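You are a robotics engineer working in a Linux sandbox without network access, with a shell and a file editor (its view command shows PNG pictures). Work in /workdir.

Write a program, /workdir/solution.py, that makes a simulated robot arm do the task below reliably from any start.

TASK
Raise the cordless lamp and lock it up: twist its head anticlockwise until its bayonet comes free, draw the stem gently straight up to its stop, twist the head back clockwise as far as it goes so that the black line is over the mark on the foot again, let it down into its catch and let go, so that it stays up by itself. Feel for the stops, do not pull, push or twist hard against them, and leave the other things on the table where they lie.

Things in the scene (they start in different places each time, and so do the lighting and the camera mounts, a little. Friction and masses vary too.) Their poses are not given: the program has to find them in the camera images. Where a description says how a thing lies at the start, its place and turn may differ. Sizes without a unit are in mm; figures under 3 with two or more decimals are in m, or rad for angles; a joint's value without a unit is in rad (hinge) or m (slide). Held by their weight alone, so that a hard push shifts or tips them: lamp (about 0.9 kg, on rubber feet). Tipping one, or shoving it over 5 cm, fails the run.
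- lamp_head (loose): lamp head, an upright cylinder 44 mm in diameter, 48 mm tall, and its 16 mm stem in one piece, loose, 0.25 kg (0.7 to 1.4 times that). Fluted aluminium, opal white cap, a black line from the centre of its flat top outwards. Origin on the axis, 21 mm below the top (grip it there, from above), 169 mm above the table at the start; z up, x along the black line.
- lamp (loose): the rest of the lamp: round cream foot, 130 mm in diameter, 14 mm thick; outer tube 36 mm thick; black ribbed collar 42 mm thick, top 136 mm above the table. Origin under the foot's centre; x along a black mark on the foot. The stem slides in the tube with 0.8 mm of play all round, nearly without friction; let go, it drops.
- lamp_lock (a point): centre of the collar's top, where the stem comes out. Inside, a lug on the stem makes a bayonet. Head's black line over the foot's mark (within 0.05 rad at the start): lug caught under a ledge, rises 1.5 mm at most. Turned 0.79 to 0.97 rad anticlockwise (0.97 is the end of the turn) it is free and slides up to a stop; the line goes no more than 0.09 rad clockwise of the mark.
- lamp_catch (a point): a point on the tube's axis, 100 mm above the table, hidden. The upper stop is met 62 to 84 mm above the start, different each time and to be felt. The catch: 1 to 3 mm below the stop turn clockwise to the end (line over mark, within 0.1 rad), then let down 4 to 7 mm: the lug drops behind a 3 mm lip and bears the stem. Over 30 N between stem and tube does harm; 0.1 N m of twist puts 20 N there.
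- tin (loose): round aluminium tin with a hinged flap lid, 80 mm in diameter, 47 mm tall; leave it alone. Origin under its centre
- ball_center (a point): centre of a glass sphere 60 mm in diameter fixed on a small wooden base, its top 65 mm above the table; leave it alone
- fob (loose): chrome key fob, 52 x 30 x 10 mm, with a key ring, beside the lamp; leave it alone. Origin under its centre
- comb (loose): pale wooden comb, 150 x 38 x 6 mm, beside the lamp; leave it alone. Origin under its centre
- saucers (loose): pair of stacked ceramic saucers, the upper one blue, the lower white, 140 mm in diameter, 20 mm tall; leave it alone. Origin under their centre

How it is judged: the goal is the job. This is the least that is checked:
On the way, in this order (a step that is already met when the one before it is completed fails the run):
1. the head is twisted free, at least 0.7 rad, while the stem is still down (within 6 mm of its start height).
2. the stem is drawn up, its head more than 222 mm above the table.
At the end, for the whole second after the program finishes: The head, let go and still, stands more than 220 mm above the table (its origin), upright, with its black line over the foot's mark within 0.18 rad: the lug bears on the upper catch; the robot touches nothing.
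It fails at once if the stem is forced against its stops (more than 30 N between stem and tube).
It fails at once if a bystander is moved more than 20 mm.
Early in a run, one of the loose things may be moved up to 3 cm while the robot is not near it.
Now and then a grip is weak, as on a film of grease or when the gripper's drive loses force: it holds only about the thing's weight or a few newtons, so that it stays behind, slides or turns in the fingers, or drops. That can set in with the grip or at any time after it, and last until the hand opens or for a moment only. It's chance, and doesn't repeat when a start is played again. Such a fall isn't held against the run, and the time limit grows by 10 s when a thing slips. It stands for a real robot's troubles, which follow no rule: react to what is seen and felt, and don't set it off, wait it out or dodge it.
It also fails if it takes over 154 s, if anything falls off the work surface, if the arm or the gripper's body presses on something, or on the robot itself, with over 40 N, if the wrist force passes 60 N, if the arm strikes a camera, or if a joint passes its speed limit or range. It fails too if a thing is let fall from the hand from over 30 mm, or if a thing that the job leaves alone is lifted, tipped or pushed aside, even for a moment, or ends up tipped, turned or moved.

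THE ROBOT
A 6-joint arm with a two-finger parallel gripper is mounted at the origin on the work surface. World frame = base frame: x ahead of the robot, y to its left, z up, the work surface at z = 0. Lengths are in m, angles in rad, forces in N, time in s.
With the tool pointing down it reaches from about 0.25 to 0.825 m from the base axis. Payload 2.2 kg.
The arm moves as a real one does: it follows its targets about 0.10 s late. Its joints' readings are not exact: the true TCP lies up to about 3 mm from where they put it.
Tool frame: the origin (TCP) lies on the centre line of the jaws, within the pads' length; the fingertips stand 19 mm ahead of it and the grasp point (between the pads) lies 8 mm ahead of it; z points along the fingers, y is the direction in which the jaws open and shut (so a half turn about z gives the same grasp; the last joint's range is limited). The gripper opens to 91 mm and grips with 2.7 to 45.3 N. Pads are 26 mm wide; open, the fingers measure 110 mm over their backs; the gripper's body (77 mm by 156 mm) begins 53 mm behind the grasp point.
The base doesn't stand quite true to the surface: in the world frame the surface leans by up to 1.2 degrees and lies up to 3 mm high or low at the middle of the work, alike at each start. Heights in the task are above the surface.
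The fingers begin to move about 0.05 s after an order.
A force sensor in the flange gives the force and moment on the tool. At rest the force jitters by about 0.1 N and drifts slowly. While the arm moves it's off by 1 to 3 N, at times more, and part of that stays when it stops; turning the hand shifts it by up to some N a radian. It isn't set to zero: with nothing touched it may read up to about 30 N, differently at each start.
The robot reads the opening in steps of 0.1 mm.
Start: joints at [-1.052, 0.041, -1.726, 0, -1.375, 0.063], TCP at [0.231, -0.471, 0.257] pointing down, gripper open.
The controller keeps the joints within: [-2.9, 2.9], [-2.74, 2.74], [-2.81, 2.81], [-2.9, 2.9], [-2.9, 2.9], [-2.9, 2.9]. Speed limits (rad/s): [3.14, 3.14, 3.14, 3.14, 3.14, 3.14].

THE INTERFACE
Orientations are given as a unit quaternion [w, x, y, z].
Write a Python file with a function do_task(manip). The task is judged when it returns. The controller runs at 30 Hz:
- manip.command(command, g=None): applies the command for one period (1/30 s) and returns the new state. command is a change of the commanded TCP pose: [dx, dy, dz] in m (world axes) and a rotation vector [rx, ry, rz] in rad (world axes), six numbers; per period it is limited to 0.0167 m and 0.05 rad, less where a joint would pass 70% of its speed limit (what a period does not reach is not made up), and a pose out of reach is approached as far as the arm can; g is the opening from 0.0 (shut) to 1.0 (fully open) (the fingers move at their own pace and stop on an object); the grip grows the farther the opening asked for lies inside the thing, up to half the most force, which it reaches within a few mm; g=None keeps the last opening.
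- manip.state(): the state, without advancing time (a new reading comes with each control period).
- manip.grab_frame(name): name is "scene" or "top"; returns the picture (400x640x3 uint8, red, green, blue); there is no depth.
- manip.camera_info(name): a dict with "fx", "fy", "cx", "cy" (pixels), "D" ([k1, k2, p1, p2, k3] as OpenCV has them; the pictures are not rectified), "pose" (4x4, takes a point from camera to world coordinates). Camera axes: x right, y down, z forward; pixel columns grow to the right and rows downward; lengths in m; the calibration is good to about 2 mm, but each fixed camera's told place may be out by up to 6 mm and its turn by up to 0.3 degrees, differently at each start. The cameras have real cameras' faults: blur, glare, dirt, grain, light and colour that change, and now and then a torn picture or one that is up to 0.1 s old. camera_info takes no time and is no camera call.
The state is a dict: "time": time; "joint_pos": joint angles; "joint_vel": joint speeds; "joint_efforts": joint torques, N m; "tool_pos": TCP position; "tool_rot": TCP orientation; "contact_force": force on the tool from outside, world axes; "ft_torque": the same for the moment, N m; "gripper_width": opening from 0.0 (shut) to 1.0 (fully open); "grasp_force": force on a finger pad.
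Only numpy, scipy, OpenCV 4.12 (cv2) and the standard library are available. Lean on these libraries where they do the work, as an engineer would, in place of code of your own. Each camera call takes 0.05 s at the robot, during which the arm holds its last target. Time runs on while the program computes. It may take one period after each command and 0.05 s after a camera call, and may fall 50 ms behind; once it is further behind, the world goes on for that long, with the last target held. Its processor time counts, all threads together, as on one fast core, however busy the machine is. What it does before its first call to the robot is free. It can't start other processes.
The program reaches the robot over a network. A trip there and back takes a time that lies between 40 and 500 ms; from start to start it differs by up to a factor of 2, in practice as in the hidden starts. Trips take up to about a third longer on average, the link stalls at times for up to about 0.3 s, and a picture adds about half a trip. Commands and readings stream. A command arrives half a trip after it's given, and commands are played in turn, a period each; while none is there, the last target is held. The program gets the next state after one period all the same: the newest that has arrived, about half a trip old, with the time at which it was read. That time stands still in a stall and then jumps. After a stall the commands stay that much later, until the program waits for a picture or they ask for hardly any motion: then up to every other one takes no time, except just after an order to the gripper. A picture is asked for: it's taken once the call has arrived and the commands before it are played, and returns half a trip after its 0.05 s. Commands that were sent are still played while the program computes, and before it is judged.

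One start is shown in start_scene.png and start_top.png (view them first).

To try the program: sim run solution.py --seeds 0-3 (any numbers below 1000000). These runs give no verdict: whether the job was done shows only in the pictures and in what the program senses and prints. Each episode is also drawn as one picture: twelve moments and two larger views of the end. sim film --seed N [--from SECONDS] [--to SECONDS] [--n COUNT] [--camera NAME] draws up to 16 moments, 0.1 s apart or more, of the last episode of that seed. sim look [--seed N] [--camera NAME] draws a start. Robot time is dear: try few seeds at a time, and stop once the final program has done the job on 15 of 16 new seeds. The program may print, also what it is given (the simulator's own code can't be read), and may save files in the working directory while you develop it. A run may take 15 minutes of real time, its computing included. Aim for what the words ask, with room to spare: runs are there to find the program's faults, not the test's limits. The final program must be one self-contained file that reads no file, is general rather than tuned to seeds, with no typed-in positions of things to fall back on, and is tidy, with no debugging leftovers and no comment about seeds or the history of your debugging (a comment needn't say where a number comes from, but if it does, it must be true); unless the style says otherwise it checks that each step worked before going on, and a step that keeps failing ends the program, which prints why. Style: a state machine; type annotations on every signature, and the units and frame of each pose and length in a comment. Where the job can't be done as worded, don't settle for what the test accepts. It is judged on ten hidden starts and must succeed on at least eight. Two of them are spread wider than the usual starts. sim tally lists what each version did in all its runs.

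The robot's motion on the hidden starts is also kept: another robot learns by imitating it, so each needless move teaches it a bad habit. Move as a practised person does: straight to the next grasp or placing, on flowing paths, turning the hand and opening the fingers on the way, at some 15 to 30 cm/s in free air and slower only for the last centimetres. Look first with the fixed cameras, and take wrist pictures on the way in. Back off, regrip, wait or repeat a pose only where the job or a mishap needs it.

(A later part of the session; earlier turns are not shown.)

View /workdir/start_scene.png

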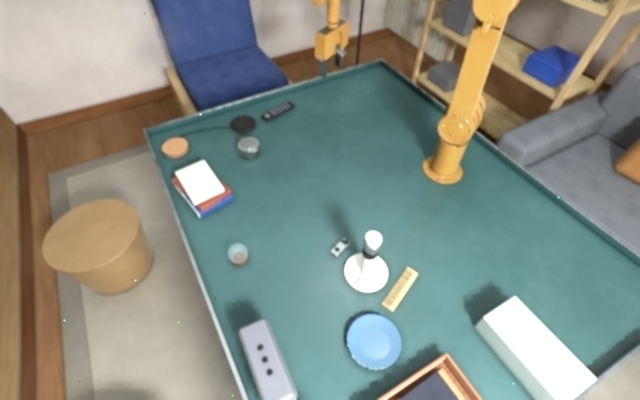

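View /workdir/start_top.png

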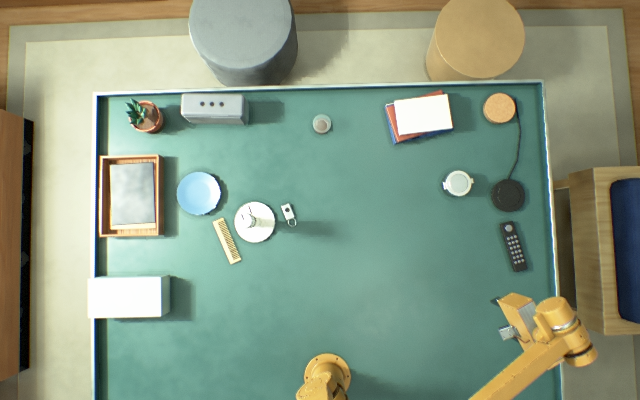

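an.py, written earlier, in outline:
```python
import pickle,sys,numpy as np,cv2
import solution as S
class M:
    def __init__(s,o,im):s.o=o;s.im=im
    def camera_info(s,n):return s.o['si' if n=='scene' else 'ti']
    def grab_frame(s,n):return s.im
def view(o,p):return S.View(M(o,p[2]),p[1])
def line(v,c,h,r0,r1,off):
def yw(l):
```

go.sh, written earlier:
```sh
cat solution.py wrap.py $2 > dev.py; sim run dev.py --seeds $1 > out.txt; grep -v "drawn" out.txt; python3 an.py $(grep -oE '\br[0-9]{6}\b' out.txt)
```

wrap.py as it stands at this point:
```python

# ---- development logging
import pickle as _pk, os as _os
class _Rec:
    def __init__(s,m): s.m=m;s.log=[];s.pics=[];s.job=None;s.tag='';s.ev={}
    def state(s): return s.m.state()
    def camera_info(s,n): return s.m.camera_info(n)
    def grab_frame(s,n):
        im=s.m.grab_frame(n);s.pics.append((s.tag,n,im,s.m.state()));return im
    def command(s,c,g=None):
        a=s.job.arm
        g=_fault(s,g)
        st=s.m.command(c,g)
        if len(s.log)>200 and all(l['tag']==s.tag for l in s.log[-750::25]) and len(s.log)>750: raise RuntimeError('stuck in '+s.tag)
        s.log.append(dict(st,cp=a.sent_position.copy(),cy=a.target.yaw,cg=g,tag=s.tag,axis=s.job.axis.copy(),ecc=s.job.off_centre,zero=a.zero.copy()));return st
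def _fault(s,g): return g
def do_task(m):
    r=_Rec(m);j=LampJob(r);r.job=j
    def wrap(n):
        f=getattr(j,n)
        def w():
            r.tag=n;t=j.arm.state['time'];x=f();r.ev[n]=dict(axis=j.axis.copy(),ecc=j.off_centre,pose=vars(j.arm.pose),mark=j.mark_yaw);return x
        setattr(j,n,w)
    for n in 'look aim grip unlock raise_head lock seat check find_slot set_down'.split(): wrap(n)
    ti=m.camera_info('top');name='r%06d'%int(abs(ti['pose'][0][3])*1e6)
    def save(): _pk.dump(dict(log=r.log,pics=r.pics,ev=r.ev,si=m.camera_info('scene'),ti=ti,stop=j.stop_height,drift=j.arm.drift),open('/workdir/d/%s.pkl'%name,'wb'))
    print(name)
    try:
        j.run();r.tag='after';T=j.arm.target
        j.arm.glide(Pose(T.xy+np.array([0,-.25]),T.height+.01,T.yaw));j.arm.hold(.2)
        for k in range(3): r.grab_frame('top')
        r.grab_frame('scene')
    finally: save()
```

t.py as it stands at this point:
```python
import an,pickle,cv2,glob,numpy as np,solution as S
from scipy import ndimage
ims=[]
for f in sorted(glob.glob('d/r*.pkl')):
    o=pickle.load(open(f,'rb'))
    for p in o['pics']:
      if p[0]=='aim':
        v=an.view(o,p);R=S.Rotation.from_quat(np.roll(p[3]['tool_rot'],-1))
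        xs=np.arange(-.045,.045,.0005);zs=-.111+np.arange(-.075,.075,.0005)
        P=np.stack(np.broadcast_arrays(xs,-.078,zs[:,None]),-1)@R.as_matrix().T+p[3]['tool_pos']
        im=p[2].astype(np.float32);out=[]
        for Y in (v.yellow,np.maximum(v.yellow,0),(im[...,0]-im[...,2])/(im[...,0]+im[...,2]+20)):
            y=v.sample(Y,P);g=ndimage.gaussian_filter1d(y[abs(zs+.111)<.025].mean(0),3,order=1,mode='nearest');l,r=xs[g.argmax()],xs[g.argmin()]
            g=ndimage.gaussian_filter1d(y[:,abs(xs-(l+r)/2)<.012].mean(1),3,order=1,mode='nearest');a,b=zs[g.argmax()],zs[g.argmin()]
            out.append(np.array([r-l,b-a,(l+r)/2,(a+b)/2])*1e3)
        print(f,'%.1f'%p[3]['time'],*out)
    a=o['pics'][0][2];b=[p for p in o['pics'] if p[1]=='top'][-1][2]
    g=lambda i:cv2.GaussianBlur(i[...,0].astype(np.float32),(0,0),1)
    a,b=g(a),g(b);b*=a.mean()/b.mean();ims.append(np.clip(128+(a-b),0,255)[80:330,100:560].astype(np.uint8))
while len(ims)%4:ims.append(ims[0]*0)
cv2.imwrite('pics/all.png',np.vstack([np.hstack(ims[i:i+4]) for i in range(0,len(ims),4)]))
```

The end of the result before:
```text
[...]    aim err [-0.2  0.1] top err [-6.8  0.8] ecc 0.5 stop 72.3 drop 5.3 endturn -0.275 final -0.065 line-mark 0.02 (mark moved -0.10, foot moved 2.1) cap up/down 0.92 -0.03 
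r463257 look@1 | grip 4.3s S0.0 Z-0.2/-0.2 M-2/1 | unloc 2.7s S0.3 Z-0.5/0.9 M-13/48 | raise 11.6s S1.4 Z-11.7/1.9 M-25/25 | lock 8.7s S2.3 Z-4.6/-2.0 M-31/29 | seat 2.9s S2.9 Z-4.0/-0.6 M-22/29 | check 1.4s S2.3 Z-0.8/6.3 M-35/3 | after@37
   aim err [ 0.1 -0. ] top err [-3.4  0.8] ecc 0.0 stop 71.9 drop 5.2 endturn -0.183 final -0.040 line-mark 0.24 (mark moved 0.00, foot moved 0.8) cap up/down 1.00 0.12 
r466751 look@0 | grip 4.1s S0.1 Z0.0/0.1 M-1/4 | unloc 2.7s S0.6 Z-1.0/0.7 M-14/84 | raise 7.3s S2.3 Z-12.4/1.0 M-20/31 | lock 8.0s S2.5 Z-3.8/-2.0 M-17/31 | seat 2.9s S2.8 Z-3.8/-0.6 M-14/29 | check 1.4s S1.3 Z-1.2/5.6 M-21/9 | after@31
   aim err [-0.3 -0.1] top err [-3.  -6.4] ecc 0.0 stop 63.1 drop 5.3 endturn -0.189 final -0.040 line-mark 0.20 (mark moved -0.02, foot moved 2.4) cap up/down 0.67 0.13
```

```bash
cd /workdir; sed -i "s/^        s.log.append(dict(st/        if getattr(s,'spoof',0): st=dict(st,grasp_force=max(st['grasp_force'],5.))\n&/" wrap.py
mk(){ cat > f$1.py <<E
def _fault(s,g):
    j=s.job;a=j.arm;h=a.target.height-GRIP_HEIGHT;k=s.__dict__.setdefault('k',0)
    if k==0 and ($2): s.k=1;s.n=0;print('fault on',a.state['time'])
    if s.k==1:
        s.n+=1;s.spoof=$5
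        if g>.6 or s.n>$4: s.k=2
        else: return $3/91
    if s.k==2:
        s.n+=1
        if s.n>$4+30:s.spoof=0
    return g
E
}
mk 1 "s.tag=='raise_head' and h>.015" 44.3 9999 0
mk 2 "s.tag=='raise_head' and h>.060" 43.87 9999 0
mk 3 "s.tag=='unlock' and j.turn>.3" 45.5 24 1
mk 5 "s.tag=='lock' and j.turn<.5" 43.93 9999 0
cat > f4.py <<'E'
_b=LampJob.back_off_stop
def _bb(self):
    if not hasattr(self,'once'): self.once=1;self.stop_height-=.006;x=_b(self);self.shift(seconds=1);return x
    return _b(self)
LampJob.back_off_stop=_bb
E
for i in 1 2 3 4 5; do echo "== fault $i"; bash go.sh $((10+i)) f$i.py; done
```

```text
== fault 1
seed 11: ran (55.8 s, 0.05 s of it while the program computed)
  peaks : {'wrist_N': 10.9, 'joint_speed': 0.32}
    r462795
    fault on 14.475
    15.4 s: the head slipped out of the fingers; next GRIP
    The head is up and rests in its catch.
1 run
r462795 look@1 | grip 5.8s S4.1 Z-0.5/3.6 M-10/10 | unloc 2.7s S0.2 Z-4.3/-0.1 M-5/48 | raise 2.3s S0.4 Z-4.4/-0.5 M-19/0 | grip 4.0s S0.2 Z0.0/0.2 M-10/0 | raise 16.5s S3.0 Z-10.1/0.4 M-65/-27 | lock 8.1s S3.6 Z-2.9/-1.1 M-60/-5 | seat 3.2s S4.8 Z-2.8/-0.2 M-55/-1 | check 1.4s S2.2 Z0.0/6.9 M-70/-32 | after@49
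   aim err [ 0.3 -3.4] top err [-5.4 -6.8] ecc 0.0 stop 83.7 drop 5.2 endturn -0.144 final -0.039 line-mark -0.22 (mark moved -0.02, foot moved 1.7) cap up/down 0.65 -0.01 
== fault 2
seed 12: ran (51.52 s, 0.05 s of it while the program computed)
  peaks : {'wrist_N': 11.48, 'joint_speed': 0.27}
    r475439
    fault on 15.6833
    16.5 s: the head slipped out of the fingers; next GRIP
    The head is up and rests in its catch.
1 run
r475439 look@0 | grip 4.0s S0.1 Z0.0/0.0 M-4/2 | unloc 3.6s S5.0 Z-4.2/2.3 M-276/5 | raise 4.3s S0.9 Z-4.7/-0.4 M9/68 | grip 4.0s S0.2 Z-0.1/0.1 M-8/-6 | raise 14.7s S3.2 Z-12.4/-0.2 M191/335 | lock 6.3s S0.3 Z-4.3/-2.4 M192/345 | seat 2.4s S0.4 Z-4.4/-1.5 M194/321 | check 1.4s S1.0 Z-2.6/2.1 M195/309 | after@46
   aim err [ 2.2 -0.3] top err [-2.   1.4] ecc -2.4 stop 82.3 drop 5.1 endturn -0.078 final 0.010 line-mark -1.30 (mark moved 0.00, foot moved 0.4) cap up/down 0.40 0.09 
== fault 3
seed 13: ran (64.68 s, 0.05 s of it while the program computed)
  peaks : {'wrist_N': 12.32, 'joint_speed': 0.26}
    r490124
    fault on 10.6083
    14.0 s: the lug is still under its ledge; next FIND_SLOT
    The head is up and rests in its catch.
1 run
r490124 look@1 | grip 4.3s S0.1 Z-0.0/0.0 M-3/4 | unloc 2.7s S1.4 Z-1.3/0.5 M-67/13 | raise 1.6s S3.0 Z-7.5/2.0 M-3/25 | find_ 11.7s S3.9 Z-14.5/11.6 M-22/39 | raise 17.6s S4.6 Z-12.2/11.2 M-11/62 | lock 9.3s S3.0 Z-4.6/-2.9 M-16/64 | seat 3.2s S1.2 Z-4.7/-1.6 M-8/75 | check 1.4s S2.1 Z-1.5/4.3 M-53/-11 | after@58
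   aim err [-2.4 -1.3] top err [-2.2  2.3] ecc -0.0 stop 82.6 drop 5.2 endturn 0.116 final 0.287 line-mark -2.50 (mark moved 0.82, foot moved 3.7) cap up/down 0.47 -0.09 
== fault 4
seed 14: ran (118.27 s, 0.12 s of it while the program computed)
  peaks : {'wrist_N': 11.01, 'joint_speed': 0.43}
    r487001
    29.2 s: the lug meets the side of the lip; next RAISE
    33.8 s: the lug meets the side of the lip; next RAISE
    38.3 s: the lug meets the side of the lip; next RAISE
    50.2 s: no catch is felt under the lug; next SET_DOWN
    94.2 s: the head rests, but the end of the turn or the drop was not felt; next GRIP
    108.0 s: the head rests, but the end of the turn or the drop was not felt; next GRIP
    Giving up at RAISE, out of tries or time: the head rests, but the end of the turn or the drop was not felt.
1 run
r487001 look@1 | grip 4.2s S0.9 Z-0.0/1.0 M-3/8 | unloc 2.7s S1.5 Z0.4/1.7 M-63/11 | raise 12.7s S2.0 Z-10.7/1.5 M-18/17 | lock 5.0s S2.5 Z-2.8/-1.2 M-17/192 | raise 2.9s S6.0 Z-6.2/2.7 M-98/8 | lock 1.8s S3.4 Z-3.4/1.5 M-63/0 | raise 2.7s S6.5 Z-5.4/1.9 M-78/-1 | lock 1.8s S3.8 Z-3.5/0.9 M-61/-3 | raise 1.4s S5.4 Z-3.4/-0.2 M-52/-18 | lock 5.2s S5.3 Z-3.2/-0.1 M-46/197 | seat 5.2s S1.0 Z-2.8/-1.4 M-30/192 | set_d 15.2s S1.3 Z-3.0/-0.7 M-55/-8 | grip 4.1s S1.1 Z-1.6/0.6 M-41/4 | raise 12.6s S1.2 Z-11.4/0.8 M24/55 | lock 11.0s S5.6 Z-4.4/-2.0 M14/79 | seat 1.1s S0.7 Z-5.6/-1.8 M12/112 | grip 3.7s S1.2 Z-2.8/0.7 M-21/35 | raise 7.3s S4.4 Z-10.6/0.8 M-24/15 | lock 2.5s S2.9 Z-2.5/0.3 M-6/71 | seat 0.3s S1.8 Z-2.3/-0.8 M41/123 | grip 3.7s S0.7 Z-2.8/0.6 M-12/21 | after@112
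   aim err [-1.4  0.4] top err [-7.9  1. ] ecc 0.5 stop 76.2 drop 1.4 endturn -0.309 final -0.231 line-mark 0.14 (mark moved -3.32, foot moved 2.5) 
== fault 5
seed 15: ran (75.4 s, 0.07 s of it while the program computed)
  peaks : {'wrist_N': 11.46, 'joint_speed': 0.27}
    r463257
    fault on 27.2167
    27.9 s: the raised head slipped out of the fingers; next CHECK
    30.1 s: the head may not be in its catch; next GRIP
    45.0 s: the head rests, but the end of the turn or the drop was not felt; next GRIP
    The head is up and rests in its catch.
1 run
r463257 look@1 | grip 4.3s S0.0 Z-0.2/-0.2 M-2/1 | unloc 2.7s S0.3 Z-0.5/0.9 M-13/48 | raise 11.6s S1.4 Z-11.7/1.9 M-25/25 | lock 4.4s S0.5 Z-4.2/-0.9 M-22/29 | check 1.4s S0.4 Z-1.0/0.6 M-17/36 | grip 5.2s S0.3 Z-0.2/0.2 M-22/3 | raise 5.3s S3.8 Z-10.8/0.3 M-59/-8 | lock 2.4s S0.4 Z-3.7/-2.3 M-42/10 | seat 1.9s S1.4 Z-3.8/2.8 M-41/5 | grip 3.7s S1.9 Z-0.3/5.3 M-32/11 | raise 5.6s S2.8 Z-11.2/0.1 M-37/20 | lock 9.5s S2.5 Z-4.2/-1.9 M-34/75 | seat 3.1s S2.0 Z-4.1/-0.6 M-27/78 | check 1.4s S2.9 Z-1.4/6.5 M-54/-19 | after@69
   aim err [-0.8 -1.1] top err [-4.3 -0.3] ecc 0.0 stop 71.6 drop 5.2 endturn -0.485 final -0.273 line-mark 0.08 (mark moved 0.02, foot moved 2.3) cap up/down 0.99 -0.03 cap up/down 1.02 0.12
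```

```bash
cd /workdir; python3 pl.py r487001 22 52; cp pics/pl.png pics/pl1.png; python3 pl.py r487001 80 112; cp pics/pl.png pics/pl2.png; python3 pl.py r463257 34 70; cp pics/pl.png pics/pl3.png; python3 pl.py r490124 9 30
```

View /workdir/pics/pl1.png

View /workdir/pics/pl2.png

View /workdir/pics/pl3.png

View /workdir/pics/pl.png

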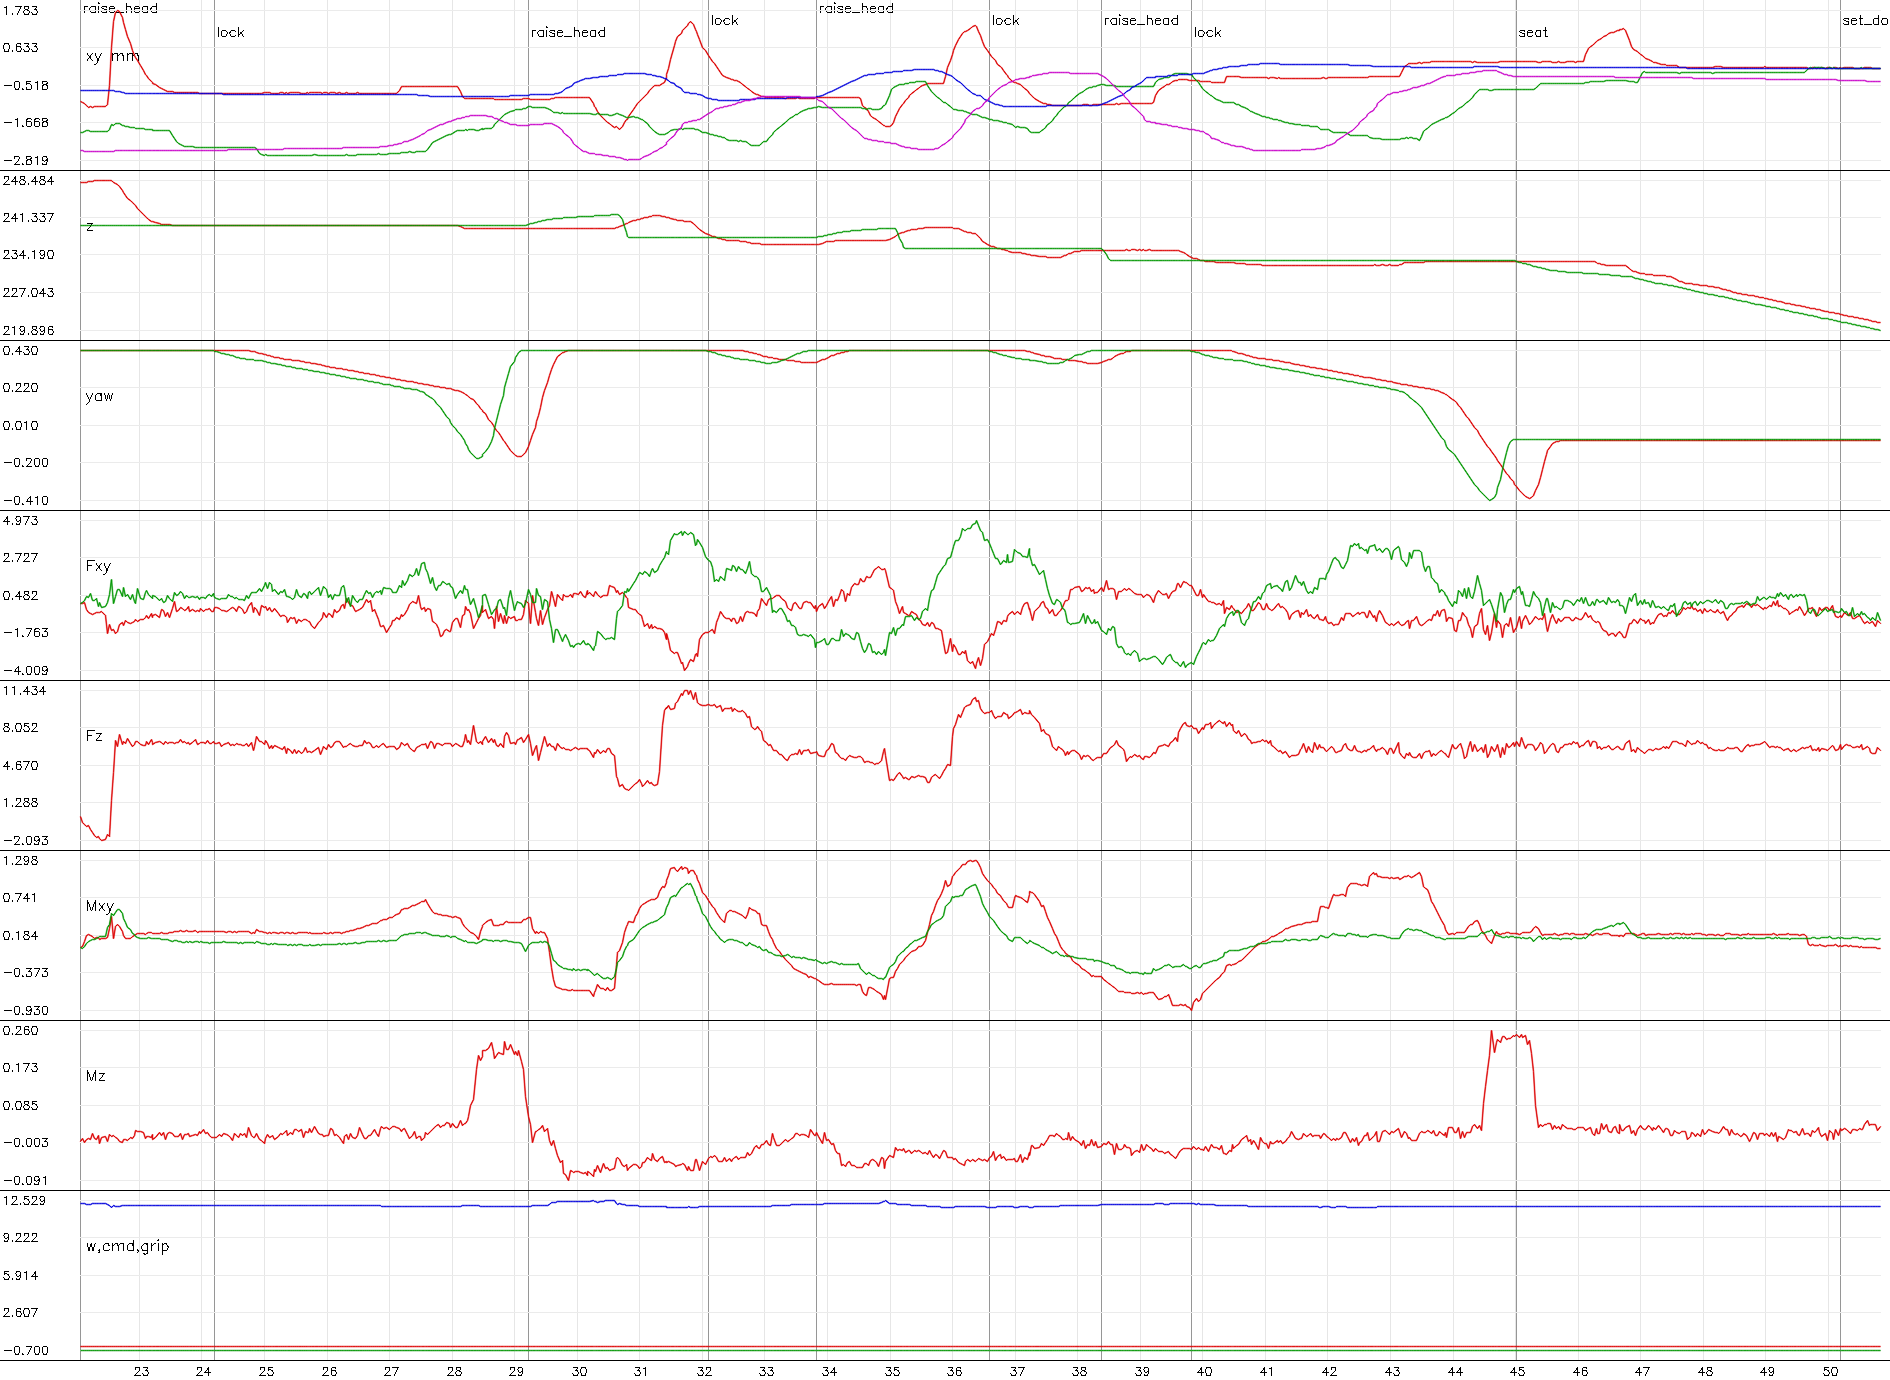

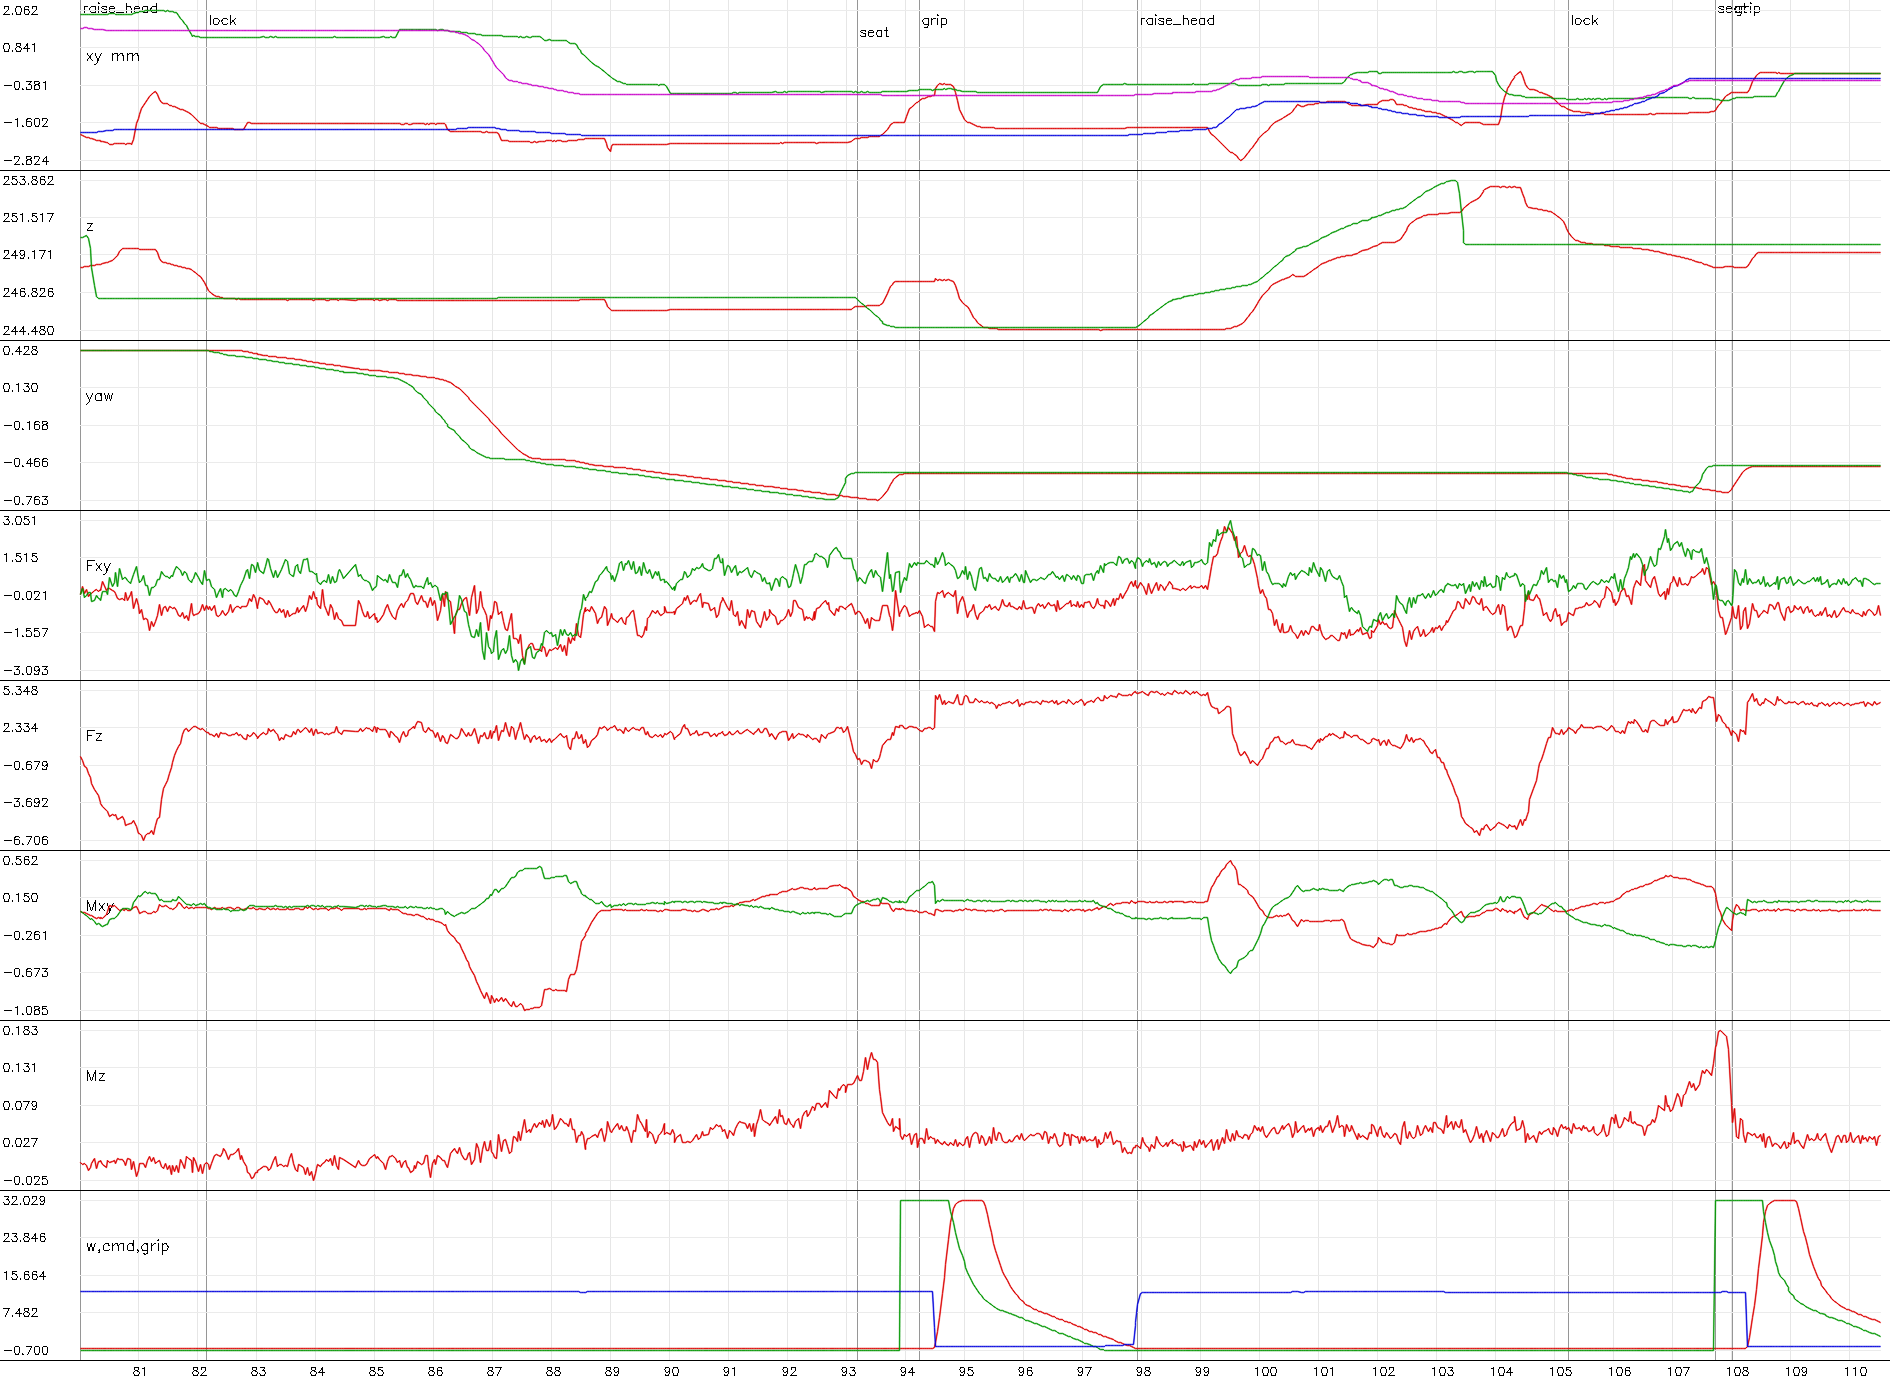

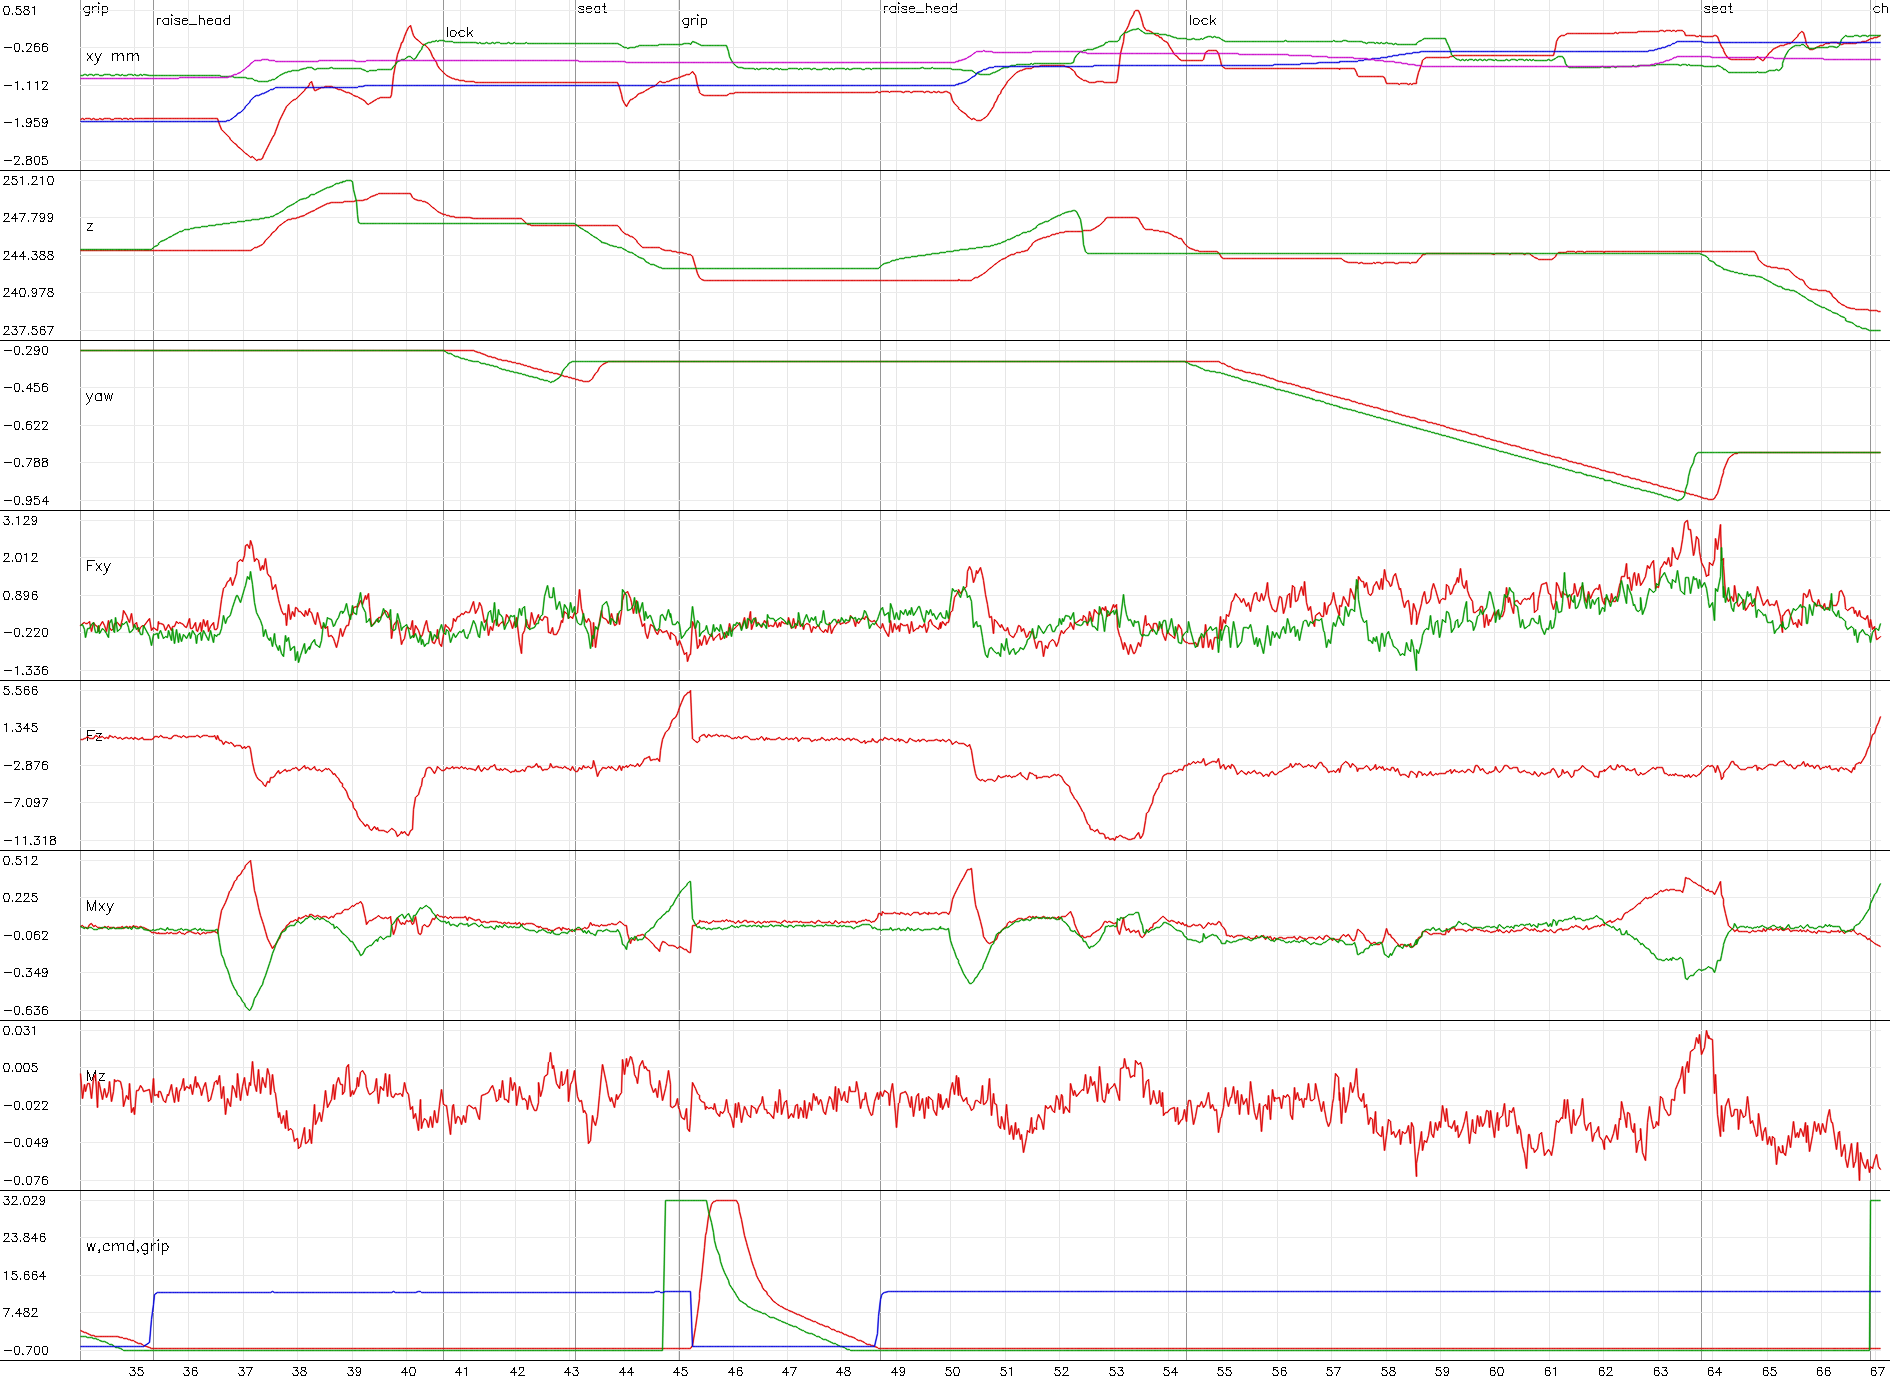

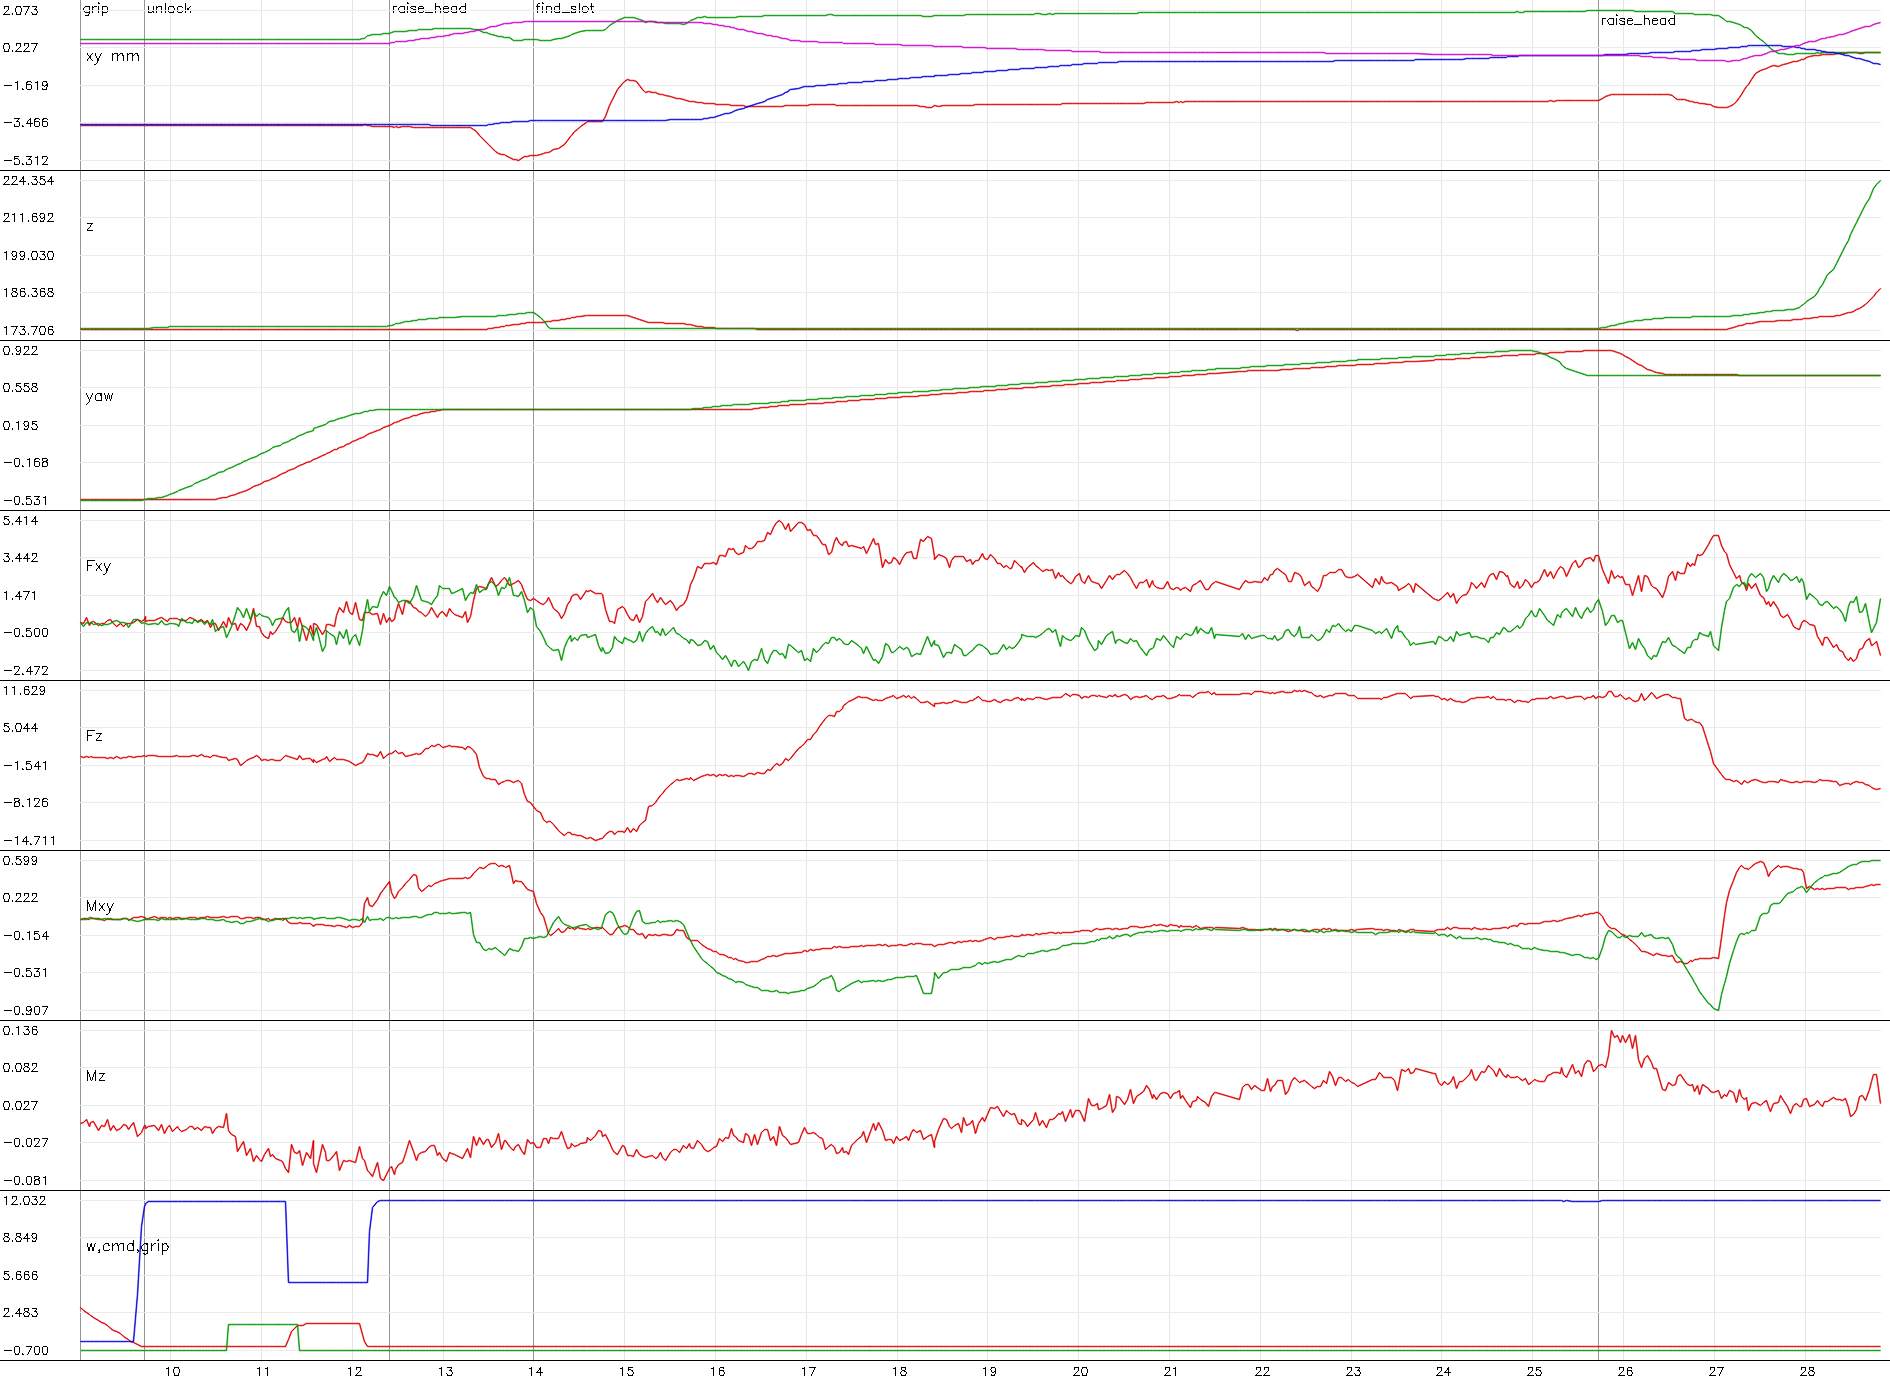

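```bash
cd /workdir; cat > t.py <<'E'
import an,pickle,cv2,glob,numpy as np,solution as S
ims=[]
for f in sorted(glob.glob('d/r*.pkl')):
    o=pickle.load(open(f,'rb'))
    if 'drift' not in o: continue
    L=o['log'];i=[k for k,l in enumerate(L) if l['tag']=='lock'][0];j=i
    while L[j]['tag']=='lock':j+=1
    L=L[i:j+14];y=np.array([an.yw(l) for l in L]);t=y-y[0]+.88
    M=np.array([l['ft_torque']-l['zero'][3:] for l in L]);m=M[:,2]-S.heading(y)@o['drift'];sh=np.hypot(M[:,0],M[:,1])/.21
    mean=lambda a,k,n:a[max(0,k-n+1):k+1].mean()
    m12=np.array([mean(m,k,12) for k in range(len(m))]);s3=np.array([mean(sh,k,3) for k in range(len(m))]);s3[(t>.02)&(t<.62)]=np.inf
    im=np.full((220,480,3),255,np.uint8);X=lambda a:int((.9-a)*380)
    for v in(0,.5,1,2):cv2.line(im,(0,int(190-v*80)),(480,int(190-v*80)),(200,200,200))
    for a in(.62,0,-.1,-.2):cv2.line(im,(X(a),0),(X(a),220),(200,200,200))
    A=[];B=[]
    for k in range(len(m)):
        w=abs(t[:k+1]-t[k])<.25
        r=(mean(m,k,8)-np.quantile(m12[:k+1][w],.2))/.04;s=0 if np.isinf(s3[k]) else (s3[k]-s3[:k+1][w].min())/4
        A.append((X(t[k]),190-r*80));B.append((X(t[k]),190-(r+s)*80))
    cv2.polylines(im,[np.array(B,np.int32)],0,(0,0,255));cv2.polylines(im,[np.array(A,np.int32)],0,(255,0,0));cv2.putText(im,f,(5,15),0,.5,(0,0,0));ims.append(im)
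while len(ims)%4:ims.append(ims[0]*0)
cv2.imwrite('pics/all.png',np.vstack([np.hstack(ims[i:i+4]) for i in range(0,len(ims),4)]))
E
python3 t.py
```

View /workdir/pics/all.png

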